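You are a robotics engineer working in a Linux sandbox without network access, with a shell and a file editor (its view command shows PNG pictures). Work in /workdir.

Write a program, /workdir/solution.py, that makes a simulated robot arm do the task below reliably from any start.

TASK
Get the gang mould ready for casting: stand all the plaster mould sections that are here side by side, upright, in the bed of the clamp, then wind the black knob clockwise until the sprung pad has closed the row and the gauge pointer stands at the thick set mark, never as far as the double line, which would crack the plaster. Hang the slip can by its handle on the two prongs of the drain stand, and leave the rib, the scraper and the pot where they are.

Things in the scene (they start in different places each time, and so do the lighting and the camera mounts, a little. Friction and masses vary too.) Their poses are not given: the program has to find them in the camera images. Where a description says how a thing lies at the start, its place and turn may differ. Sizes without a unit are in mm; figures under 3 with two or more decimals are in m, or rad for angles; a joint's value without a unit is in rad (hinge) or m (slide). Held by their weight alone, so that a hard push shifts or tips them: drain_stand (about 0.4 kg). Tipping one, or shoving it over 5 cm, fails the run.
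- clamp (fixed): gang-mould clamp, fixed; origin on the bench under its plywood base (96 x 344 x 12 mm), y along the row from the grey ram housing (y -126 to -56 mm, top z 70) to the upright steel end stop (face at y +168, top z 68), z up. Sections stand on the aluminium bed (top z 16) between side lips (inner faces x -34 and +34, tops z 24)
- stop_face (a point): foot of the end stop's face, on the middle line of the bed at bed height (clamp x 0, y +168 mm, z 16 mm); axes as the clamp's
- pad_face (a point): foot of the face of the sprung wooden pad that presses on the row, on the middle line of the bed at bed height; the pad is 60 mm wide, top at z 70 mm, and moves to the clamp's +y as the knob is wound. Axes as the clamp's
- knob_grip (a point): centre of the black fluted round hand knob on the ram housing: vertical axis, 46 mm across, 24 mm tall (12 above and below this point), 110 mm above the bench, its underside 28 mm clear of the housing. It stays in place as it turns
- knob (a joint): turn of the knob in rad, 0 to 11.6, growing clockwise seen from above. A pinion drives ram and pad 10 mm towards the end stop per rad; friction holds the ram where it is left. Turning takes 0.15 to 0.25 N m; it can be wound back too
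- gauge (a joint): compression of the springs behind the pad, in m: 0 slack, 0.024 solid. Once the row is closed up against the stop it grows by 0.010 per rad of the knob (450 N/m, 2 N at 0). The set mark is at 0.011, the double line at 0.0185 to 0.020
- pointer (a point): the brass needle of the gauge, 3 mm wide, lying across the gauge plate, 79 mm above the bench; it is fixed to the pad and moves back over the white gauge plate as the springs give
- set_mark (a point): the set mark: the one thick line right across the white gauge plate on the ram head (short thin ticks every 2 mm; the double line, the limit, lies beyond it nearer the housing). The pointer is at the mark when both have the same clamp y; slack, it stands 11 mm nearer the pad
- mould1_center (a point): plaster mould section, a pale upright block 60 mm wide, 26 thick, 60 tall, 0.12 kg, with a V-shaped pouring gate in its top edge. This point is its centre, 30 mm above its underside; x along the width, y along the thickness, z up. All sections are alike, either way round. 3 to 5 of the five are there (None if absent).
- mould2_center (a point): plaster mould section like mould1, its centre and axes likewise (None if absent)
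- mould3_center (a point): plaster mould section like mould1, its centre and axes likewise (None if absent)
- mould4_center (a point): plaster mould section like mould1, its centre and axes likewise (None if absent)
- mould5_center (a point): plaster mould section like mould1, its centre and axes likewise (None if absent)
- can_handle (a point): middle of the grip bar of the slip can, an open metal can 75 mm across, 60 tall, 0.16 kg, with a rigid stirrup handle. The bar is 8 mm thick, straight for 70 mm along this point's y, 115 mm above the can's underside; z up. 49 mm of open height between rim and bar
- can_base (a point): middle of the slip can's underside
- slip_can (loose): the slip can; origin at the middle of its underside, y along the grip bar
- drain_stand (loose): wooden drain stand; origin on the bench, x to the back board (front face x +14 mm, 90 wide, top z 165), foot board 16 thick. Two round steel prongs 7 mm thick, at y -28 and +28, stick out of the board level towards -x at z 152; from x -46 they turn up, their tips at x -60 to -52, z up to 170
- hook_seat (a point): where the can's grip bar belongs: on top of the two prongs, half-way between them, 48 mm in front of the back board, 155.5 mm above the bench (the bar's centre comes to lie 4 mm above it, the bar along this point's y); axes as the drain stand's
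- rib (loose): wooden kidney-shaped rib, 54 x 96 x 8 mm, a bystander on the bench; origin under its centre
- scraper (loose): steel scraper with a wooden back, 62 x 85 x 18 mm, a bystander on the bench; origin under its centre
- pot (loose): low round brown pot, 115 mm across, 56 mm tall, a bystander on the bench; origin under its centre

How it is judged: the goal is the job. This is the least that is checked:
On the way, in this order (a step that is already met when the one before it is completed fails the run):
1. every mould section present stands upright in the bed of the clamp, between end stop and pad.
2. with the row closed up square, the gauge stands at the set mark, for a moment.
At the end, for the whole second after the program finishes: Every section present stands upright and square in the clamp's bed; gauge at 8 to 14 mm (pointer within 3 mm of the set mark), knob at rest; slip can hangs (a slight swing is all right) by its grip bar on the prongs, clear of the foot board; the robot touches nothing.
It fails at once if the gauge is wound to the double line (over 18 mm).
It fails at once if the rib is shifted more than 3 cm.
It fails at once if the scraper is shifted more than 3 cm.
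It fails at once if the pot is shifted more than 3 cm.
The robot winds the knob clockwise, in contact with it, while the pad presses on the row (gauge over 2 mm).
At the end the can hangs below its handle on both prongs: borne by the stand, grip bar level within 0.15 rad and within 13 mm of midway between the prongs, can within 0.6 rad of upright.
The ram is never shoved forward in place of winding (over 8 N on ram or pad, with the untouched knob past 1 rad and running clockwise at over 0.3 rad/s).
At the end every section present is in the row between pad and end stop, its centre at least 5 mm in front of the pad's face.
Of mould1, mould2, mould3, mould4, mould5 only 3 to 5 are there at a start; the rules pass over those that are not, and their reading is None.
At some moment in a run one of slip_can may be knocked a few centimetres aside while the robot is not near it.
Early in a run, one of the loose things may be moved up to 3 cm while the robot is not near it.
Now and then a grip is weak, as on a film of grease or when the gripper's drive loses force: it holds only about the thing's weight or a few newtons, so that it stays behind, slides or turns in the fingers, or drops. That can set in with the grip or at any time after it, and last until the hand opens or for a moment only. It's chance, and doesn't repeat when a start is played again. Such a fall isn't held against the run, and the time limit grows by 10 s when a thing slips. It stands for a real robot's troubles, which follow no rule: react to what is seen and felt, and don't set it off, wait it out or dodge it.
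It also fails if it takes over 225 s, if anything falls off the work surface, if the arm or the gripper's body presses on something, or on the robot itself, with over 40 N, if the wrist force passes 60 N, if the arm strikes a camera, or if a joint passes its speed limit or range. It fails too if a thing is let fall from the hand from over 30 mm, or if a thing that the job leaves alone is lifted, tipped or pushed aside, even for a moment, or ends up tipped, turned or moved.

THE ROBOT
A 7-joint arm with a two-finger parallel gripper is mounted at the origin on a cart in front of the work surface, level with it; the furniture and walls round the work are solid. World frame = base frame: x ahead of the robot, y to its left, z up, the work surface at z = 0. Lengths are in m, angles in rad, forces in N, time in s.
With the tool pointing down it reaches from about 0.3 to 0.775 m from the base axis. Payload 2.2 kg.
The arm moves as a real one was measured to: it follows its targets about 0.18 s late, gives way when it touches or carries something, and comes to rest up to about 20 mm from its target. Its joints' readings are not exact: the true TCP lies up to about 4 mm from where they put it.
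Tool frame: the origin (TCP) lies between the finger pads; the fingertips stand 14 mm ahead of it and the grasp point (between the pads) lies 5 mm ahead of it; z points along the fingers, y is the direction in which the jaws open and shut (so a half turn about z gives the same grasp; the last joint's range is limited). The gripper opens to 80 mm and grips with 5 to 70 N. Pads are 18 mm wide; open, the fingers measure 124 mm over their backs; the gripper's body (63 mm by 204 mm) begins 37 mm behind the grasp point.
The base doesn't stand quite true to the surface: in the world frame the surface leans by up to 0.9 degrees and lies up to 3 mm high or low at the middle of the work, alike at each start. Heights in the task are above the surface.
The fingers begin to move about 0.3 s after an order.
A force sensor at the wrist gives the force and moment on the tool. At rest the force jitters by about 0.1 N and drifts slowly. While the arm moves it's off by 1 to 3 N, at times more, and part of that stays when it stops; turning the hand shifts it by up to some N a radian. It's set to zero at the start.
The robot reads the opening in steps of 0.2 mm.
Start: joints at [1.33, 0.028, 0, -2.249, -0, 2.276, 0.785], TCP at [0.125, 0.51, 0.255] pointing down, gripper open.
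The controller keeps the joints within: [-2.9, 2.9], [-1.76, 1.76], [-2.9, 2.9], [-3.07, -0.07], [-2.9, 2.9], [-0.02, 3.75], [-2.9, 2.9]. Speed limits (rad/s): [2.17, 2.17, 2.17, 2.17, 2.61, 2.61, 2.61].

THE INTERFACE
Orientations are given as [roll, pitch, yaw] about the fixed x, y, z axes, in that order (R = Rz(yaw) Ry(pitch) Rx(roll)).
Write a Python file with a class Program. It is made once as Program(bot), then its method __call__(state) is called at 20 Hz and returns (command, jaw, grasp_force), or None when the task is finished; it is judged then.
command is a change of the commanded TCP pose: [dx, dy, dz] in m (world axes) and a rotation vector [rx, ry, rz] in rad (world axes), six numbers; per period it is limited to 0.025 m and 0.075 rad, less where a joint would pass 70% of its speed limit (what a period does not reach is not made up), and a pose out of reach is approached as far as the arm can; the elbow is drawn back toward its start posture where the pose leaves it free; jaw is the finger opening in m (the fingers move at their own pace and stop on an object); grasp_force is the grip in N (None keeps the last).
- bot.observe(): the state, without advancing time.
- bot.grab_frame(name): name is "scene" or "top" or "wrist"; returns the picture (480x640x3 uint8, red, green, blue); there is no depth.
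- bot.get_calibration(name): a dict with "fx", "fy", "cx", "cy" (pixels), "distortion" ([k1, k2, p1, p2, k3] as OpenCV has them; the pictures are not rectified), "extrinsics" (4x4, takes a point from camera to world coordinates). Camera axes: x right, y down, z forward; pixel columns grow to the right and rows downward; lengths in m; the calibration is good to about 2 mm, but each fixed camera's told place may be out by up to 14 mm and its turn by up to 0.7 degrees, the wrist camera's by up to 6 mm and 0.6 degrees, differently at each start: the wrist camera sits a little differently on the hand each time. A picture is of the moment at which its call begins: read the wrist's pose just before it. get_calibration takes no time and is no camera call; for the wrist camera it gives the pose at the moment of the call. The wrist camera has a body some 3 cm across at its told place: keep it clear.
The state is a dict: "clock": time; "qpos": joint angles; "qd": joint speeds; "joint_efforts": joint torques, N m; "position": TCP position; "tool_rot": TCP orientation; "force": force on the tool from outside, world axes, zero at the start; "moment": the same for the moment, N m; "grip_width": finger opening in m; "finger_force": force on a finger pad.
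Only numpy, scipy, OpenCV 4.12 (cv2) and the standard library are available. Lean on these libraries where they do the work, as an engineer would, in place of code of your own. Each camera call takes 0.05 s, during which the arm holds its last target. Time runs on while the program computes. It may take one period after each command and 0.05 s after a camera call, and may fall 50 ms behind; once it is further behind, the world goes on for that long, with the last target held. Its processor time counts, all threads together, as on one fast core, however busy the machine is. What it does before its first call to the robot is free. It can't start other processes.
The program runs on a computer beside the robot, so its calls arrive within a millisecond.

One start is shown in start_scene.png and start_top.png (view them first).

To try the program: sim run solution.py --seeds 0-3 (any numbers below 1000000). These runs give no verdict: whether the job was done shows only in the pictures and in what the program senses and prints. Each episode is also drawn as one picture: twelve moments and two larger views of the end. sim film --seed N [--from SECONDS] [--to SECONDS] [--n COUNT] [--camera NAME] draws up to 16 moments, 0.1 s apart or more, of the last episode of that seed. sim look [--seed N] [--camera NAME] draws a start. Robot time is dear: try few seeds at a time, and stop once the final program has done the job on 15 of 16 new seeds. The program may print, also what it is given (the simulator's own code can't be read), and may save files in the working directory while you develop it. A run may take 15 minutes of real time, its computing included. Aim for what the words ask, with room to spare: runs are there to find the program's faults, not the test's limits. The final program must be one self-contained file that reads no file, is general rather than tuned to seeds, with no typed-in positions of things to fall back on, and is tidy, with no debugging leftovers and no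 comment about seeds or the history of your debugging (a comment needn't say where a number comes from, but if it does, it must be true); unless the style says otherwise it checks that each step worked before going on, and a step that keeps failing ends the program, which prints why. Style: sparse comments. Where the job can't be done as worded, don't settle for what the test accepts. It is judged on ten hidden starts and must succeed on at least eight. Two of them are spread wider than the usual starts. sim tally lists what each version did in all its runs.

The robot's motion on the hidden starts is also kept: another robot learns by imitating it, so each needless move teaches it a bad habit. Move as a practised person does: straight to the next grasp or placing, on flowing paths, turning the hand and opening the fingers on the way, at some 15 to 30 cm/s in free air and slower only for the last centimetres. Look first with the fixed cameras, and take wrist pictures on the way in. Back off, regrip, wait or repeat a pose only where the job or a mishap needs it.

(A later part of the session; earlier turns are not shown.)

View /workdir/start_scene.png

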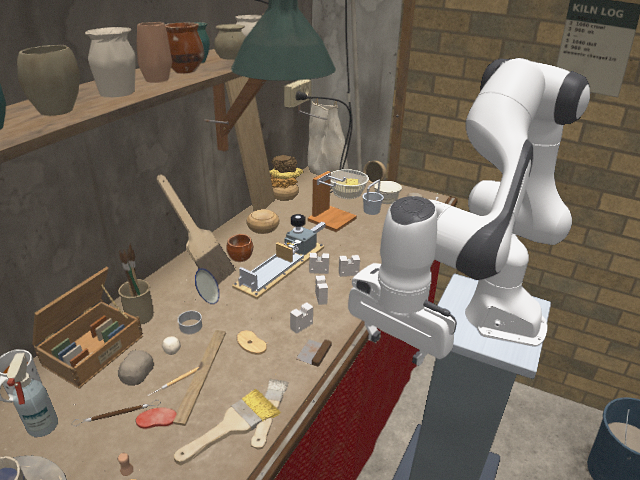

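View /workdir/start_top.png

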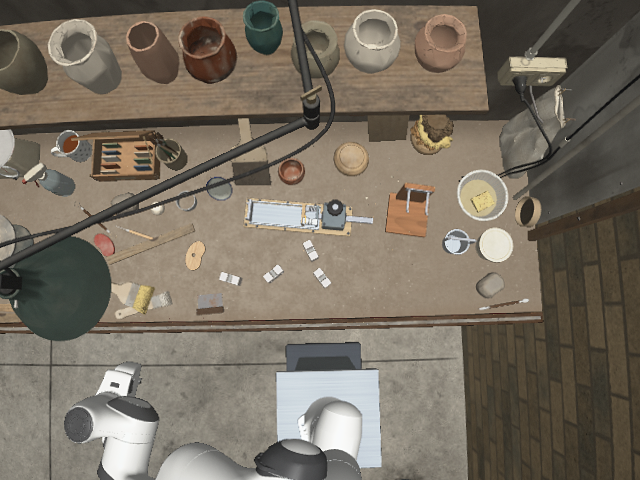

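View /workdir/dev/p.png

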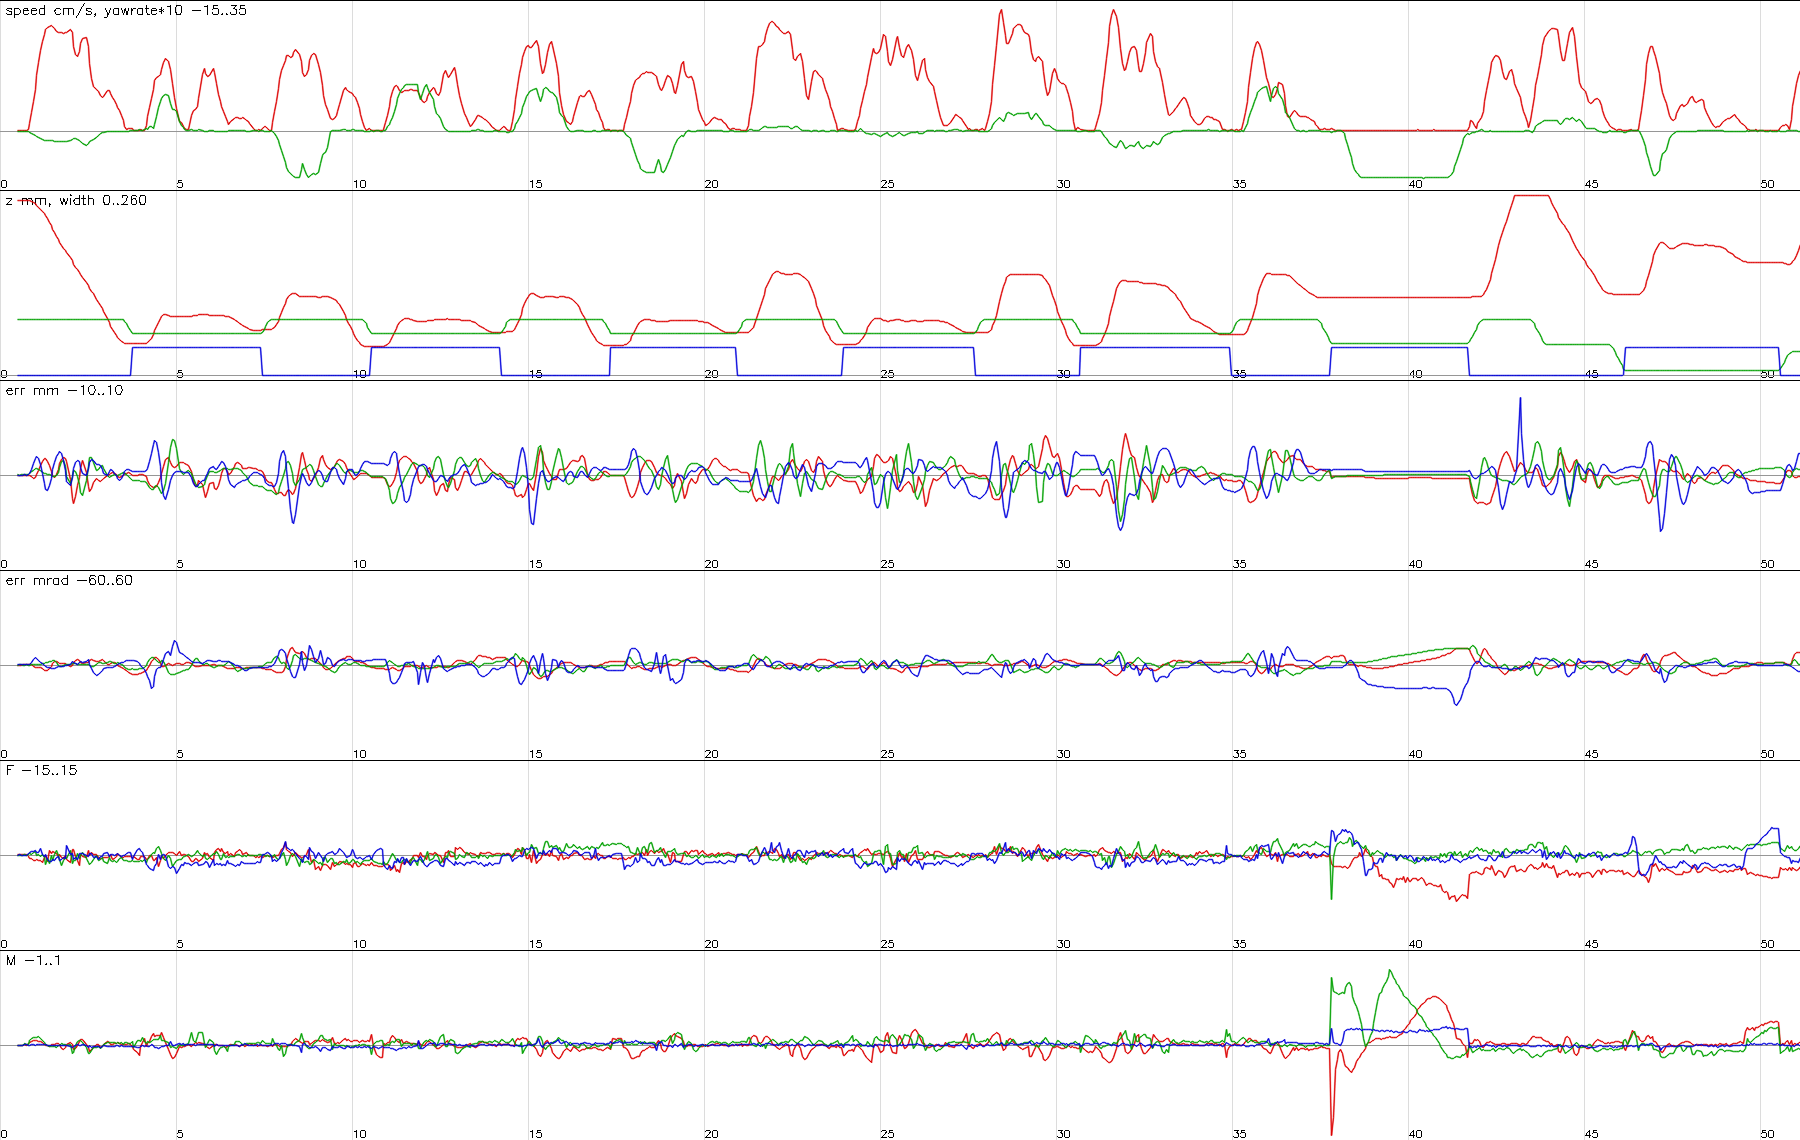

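```bash
cd /workdir && python3 dev/show.py 2 notes 3 9; python3 dev/show.py 2 notes 33 53;python3 dev/show.py 2 log 41.5 43.7 2; python3 dev/show.py 2 pics 4 52 locate
```

View /workdir/pics/film_32_2.png

```text
3.00 locate s4 [492.2 324.7  -4.8] [  -0.     0.4 2416.3] 0.73 tcp [491.  325.7  86.6] 
3.85 held s4 [-0.4 -0.1 50.9] [ 3141.6    -0.  -1570.8] 0.63 tcp [492.4 325.4  45.1] 
4.75 held s4 [-0.5 -0.2 51. ] [ 3141.6    -0.  -1570.8] 0.65 tcp [509.6 275.5  87. ] 
5.05 held s4 [-0.7 -0.3 51.2] [ 3141.6    -0.  -1570.8] 0.74 tcp [523.9 239.7  84.1] 
5.05 locate clamp [612.   76.    1.2] [  -0.6   -0.6 -158.4] 0.58 tcp [523.9 239.7  84.1] 
5.05 gauge None
5.40 held s4 [-0.8 -0.4 51.3] [ 3141.6    -0.  -1570.8] 0.67 tcp [526.4 235.7  84.4] 
5.40 locate clamp [611.7  75.8   1.2] [  -1.3   -1.1 -160.6] 0.58 tcp [526.4 235.7  84.4] 
5.40 gauge None
5.70 held s4 [-0.8 -0.5 51.4] [ 3141.6    -0.  -1570.8] 0.7 tcp [545.3 234.3  86.9] 
5.70 locate clamp [612.8  75.2  -0.5] [  -2.3   -1.4 -162.3] 0.71 tcp [545.3 234.3  86.9] 
5.70 gauge None
6.00 held s4 [-0.9 -0.6 51.5] [ 3141.6    -0.  -1570.8] 0.67 tcp [591.3 225.9  86.3] 
6.00 locate clamp [613.6  74.8  -2.2] [  -2.5   -1.7 -162.7] 0.73 tcp [591.3 225.9  86.3] 
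6.00 gauge None
6.60 held s4 [-1.  -0.6 51.6] [ 3141.6    -0.  -1570.8] 0.63 tcp [637.3 221.1  82. ] 
7.15 moved s3 [436.9 272.7   0. ] [  -0.     0.  1180.5] 0.2 tcp [638.  226.8  65.4] 
8.45 locate s4 [635.4 226.5  14.9] [   2.4    1.7 2980.6] 0.65 tcp [552.1 229.8 115.5] 
9.00 locate s3 [408.5 234.7  -3.3] [   0.2    0.  1535.1] 0.8 tcp [448.  232.9 112.4] 
33.27 held s0 [ 0.8 -0.6 44.8] [3141.6    0.  1570.8] 0.82 tcp [617.3 104.6 121.8] 
33.27 locate clamp [612.8  74.3  -3. ] [  -3.3   -8.  -162.6] 0.57 tcp [617.3 104.6 121.8] 
33.27 locate s3 [633.  196.6  14.4] [   3.5    3.2 2986.5] 0.67 tcp [617.3 104.6 121.8] 
33.27 gauge None
33.58 held s0 [ 0.6 -0.6 44.8] [3141.6    0.  1570.8] 0.76 tcp [617.7 103.7 101.5] 
33.58 locate clamp [612.8  74.2  -3.3] [  -3.3   -8.  -162.1] 0.54 tcp [617.7 103.7 101.5] 
33.58 gauge None
34.17 held s0 [ 0.7 -0.6 44.9] [3141.6    0.  1570.8] 0.82 tcp [617.9 104.7  73.5] 
35.92 locate clamp [612.6  73.9  -2.9] [  -3.6   -9.1 -160. ] 0.59 tcp [616.1  56.6 143.9] 
35.92 locate s0 [618.3 108.4  14.7] [  -3.4   -8.1 -155.9] 0.83 tcp [616.1  56.6 143.9] 
35.92 locate s1 [623.6 138.9  15.4] [  -3.7   -5.2 -146.1] 0.63 tcp [616.1  56.6 143.9] 
35.92 gauge [-16.   -0.2]
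36.38 locate clamp [612.7  74.   -2.9] [  -2.7  -10.5 -160.6] 0.56 tcp [613.6   2.9 145.2] 
36.38 gauge [-16.   -0.2]
36.67 locate clamp [612.8  74.6  -3. ] [  -2.2  -11.3 -162.5] 0.6 tcp [612.3 -18.3 141.1] 
36.67 gauge [-16.   -0.2]
36.98 locate clamp [612.9  74.5  -2.9] [  -2.3  -11.9 -163.3] 0.62 tcp [612.9 -17.6 126.9] 
36.98 gauge [-16.   -0.2]
41.42 moved can [ 463.9 -275.2    0. ] [ -0.    0.  431.6] 0.71 tcp [614.6 -17.6 112.2] 
42.52 locate clamp [612.4  74.6  -2.3] [  -4.9   -9.4 -162.9] 0.66 tcp [612.7 -16.6 177.1] 
42.52 locate s0 [613.4 105.9  15.3] [ -3.3  -8.1 -69.8] 0.32 tcp [612.7 -16.6 177.1] 
42.52 gauge None
42.83 locate clamp [612.2  74.5  -2.4] [  -4.9   -7.7 -163.5] 0.74 tcp [609.6 -16.3 228.8] 
42.83 locate s2 [628.7 178.9  11.2] [  -4.3   -5.2 -162.6] 0.83 tcp [609.6 -16.3 228.8] 
42.83 gauge None
43.12 locate clamp [611.8  74.5  -2.8] [  -5.3   -6.9 -163.3] 0.81 tcp [611.1 -16.4 271.8] 
43.12 locate s4 [638.2 229.   12.1] [   2.6    1.3 2989.9] 0.87 tcp [611.1 -16.4 271.8] 
43.12 gauge [24.  11.1]
44.17 locate can [ 452.5 -279.7   -0.4] [ -0.2  -0.3 496.2] 0.65 tcp [ 541.4 -133.7  238.5] 
44.62 locate can [ 452.4 -279.8   -1.5] [ -0.3  -0.5 520.2] 0.68 tcp [ 487.  -220.   199.4] 
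44.98 locate can [ 452.9 -279.1   -1.5] [ -0.2   0.  500.4] 0.75 tcp [ 456.9 -273.1  167.8] 
45.33 locate can [ 453.1 -278.8   -1.7] [ -0.2   0.1 502.1] 0.75 tcp [ 453.5 -279.   139.8] 
46.27 held can [  0.8   0.1 117.7] [ 3139.2    -6.1 -1570.8] 0.63 tcp [ 453.3 -278.   116.3] 
47.08 held can [  0.8   0.2 117.6] [ 3139.8    -6.3 -1570.8] 0.55 tcp [ 489.5 -309.8  185.9] 
47.08 locate stand [ 622.2 -345.     0.2] [  -0.8   -0.3 -118.2] 0.58 tcp [ 489.5 -309.8  185.9] 
47.38 held can [  1.1   0.3 117.6] [ 3135.6    -7.9 -1570.8] 0.56 tcp [ 511.9 -331.8  184.9] 
47.38 locate stand [ 621.4 -344.6    0.4] [  -2.8   -0.8 -118.4] 0.52 tcp [ 511.9 -331.8  184.9] 
47.67 held can [  1.2   0.4 117.5] [ 3134.7    -8.4 -1570.8] 0.57 tcp [ 520.5 -335.1  187.6] 
47.67 locate stand [ 623.1 -344.5    0.5] [  -4.9   -1.2 -113.6] 0.68 tcp [ 520.5 -335.1  187.6] 
47.98 held can [  1.2   0.5 117.5] [ 3135.2    -9.6 -1570.8] 0.57 tcp [ 541.4 -333.6  189.2] 
47.98 locate stand [ 622.4 -344.6    0.6] [  -5.8   -1.8 -112.2] 0.63 tcp [ 541.4 -333.6  189.2] 
48.27 held can [  1.4   0.6 117.4] [ 3133.    -10.  -1570.7] 0.55 tcp [ 566.8 -336.7  187. ] 
48.27 locate stand [ 622.5 -344.5    0.6] [  -6.4   -2.2 -110. ] 0.59 tcp [ 566.8 -336.7  187. ] 
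48.58 held can [  1.8   0.6 117.2] [ 3129.9    -8.9 -1570.7] 0.57 tcp [ 586.  -337.9  187.2] 
48.58 locate stand [ 624.1 -344.1   -1.4] [  -7.4   -3.2 -113. ] 0.5 tcp [ 586.  -337.9  187.2] 
48.88 held can [  1.9   0.6 117.1] [ 3128.1    -9.  -1570.7] 0.57 tcp [ 588.2 -338.5  184.5] 
48.88 locate stand [ 624.  -344.7   -1.4] [  -8.7   -4.  -115.3] 0.52 tcp [ 588.2 -338.5  184.5] 
49.17 held can [  1.9   0.6 117.1] [ 3127.5    -9.1 -1570.7] 0.54 tcp [ 589.  -339.2  175.4] 
49.17 locate stand [ 624.2 -344.6   -1.3] [  -9.8   -4.9 -115.8] 0.55 tcp [ 589.  -339.2  175.4] 
51.12 locate can [ 591.8 -340.2   46.8] [  -3.7   -1.4 -114.3] 0.65 tcp [ 590.6 -338.9  188.3] 
41.58 [614.6 -17.6 112.2] -1.44 v0 [-0.4  0.   0.4] F [-6.7 -0.  -0.8] Mz0.17 w45.4 f40 cpu1 wind/turn_knob/release
41.67 [614.6 -17.6 112.2] -1.45 v0 [-0.4 -0.   0.4] F [-7.2 -0.3 -0.5] Mz0.18 w45.4 f40 cpu1 wind/turn_knob/release
41.77 [615.4 -16.8 112.3] -1.46 v3 [-1.2 -0.8  0.3] F [-3.1  0.8 -0.5] Mz-0.02 w51.8 f0 cpu3 wind/view_gauge
41.88 [617.  -15.2 113. ] -1.46 v2 [-2.8 -2.4 -0.4] F [-2.9  0.9 -0.2] Mz-0.02 w61.3 f0 cpu3 wind/view_gauge
41.98 [617.3 -15.6 112.9] -1.46 v2 [-3.1 -2.  -0.2] F [-2.9  1.3  0. ] Mz-0.01 w71.1 f0 cpu2 wind/view_gauge
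42.08 [617.1 -18.4 113.6] -1.46 v4 [-3.   0.8  0.2] F [-3.3  1.  -0.7] Mz-0.02 w78.5 f0 cpu2 wind/view_gauge
42.17 [616.8 -19.4 119. ] -1.46 v8 [-3.1  2.   0.3] F [-2.3  0.8 -1. ] Mz-0.01 w79.9 f0 cpu2 wind/view_gauge
42.27 [616.2 -17.9 130.1] -1.46 v14 [-3.2  0.7  0.6] F [-2.2  0.2 -0.1] Mz-0.00 w79.9 f0 cpu2 wind/view_gauge
42.38 [615.  -16.9 146.6] -1.46 v19 [-2.6 -0.1  0.9] F [-1.7  0.1 -0.4] Mz-0.01 w79.9 f0 cpu2 wind/view_gauge
42.48 [613.5 -16.6 166.7] -1.46 v21 [-1.3 -0.3  0.5] F [-3.4  0.5 -1. ] Mz-0.03 w79.9 f0 cpu2 wind/view_gauge
42.62 [610.8 -16.4 197.5] -1.46 v20 [ 1.3 -0.5 -3.1] F [-2.8 -0.1 -0.2] Mz-0.01 w79.9 f0 cpu2 wind/view_gauge
42.73 [609.7 -16.2 214.3] -1.46 v15 [ 2.4 -0.7 -3.3] F [-3.7  1.  -0.4] Mz-0.01 w79.9 f0 cpu2 wind/view_gauge
42.88 [610.1 -16.2 236.7] -1.46 v17 [ 2.1 -0.7 -0.7] F [-2.   0.5 -0.3] Mz-0.01 w79.9 f0 cpu23 wind/view_gauge
42.98 [611.5 -15.8 253.1] -1.46 v15 [ 0.7 -1.1 -0.7] F [-2.   0.6  0.6] Mz-0.00 w79.9 f0 cpu2 wind/view_gauge
43.08 [611.5 -16.1 266.3] -1.46 v12 [ 0.6 -0.8  0.5] F [-2.8  0.9  0.2] Mz-0.01 w79.9 f0 cpu2 wind/view_gauge
43.23 [610.9 -16.8 281. ] -1.46 v8 [ 1.3 -0.1  4.6] F [-2.4  0.8  0.3] Mz-0.02 w79.9 f0 cpu1 hang_can/pick/fly
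43.33 [611.5 -16.9 286.6] -1.46 v4 [ 0.6  0.  -0.2] F [-2.8  0.9  0.5] Mz-0.01 w79.9 f0 cpu1 hang_can/pick/fly
43.42 [611.9 -17.2 288.9] -1.46 v1 [ 0.2  0.3 -1.4] F [-1.9  1.6  0.3] Mz-0.01 w79.9 f0 cpu1 hang_can/pick/fly
43.52 [611.1 -20.  288.3] -1.46 v6 [ 0.3  1.8 -0.2] F [-1.8  1.8  1. ] Mz-0.01 w77.9 f0 cpu2 hang_can/pick/fly
43.62 [606.9 -27.8 284.8] -1.46 v13 [0.8 3.5 1.1] F [-2.1  1.3  0.5] Mz-0.02 w69.2 f0 cpu2 hang_can/pick/fly
```

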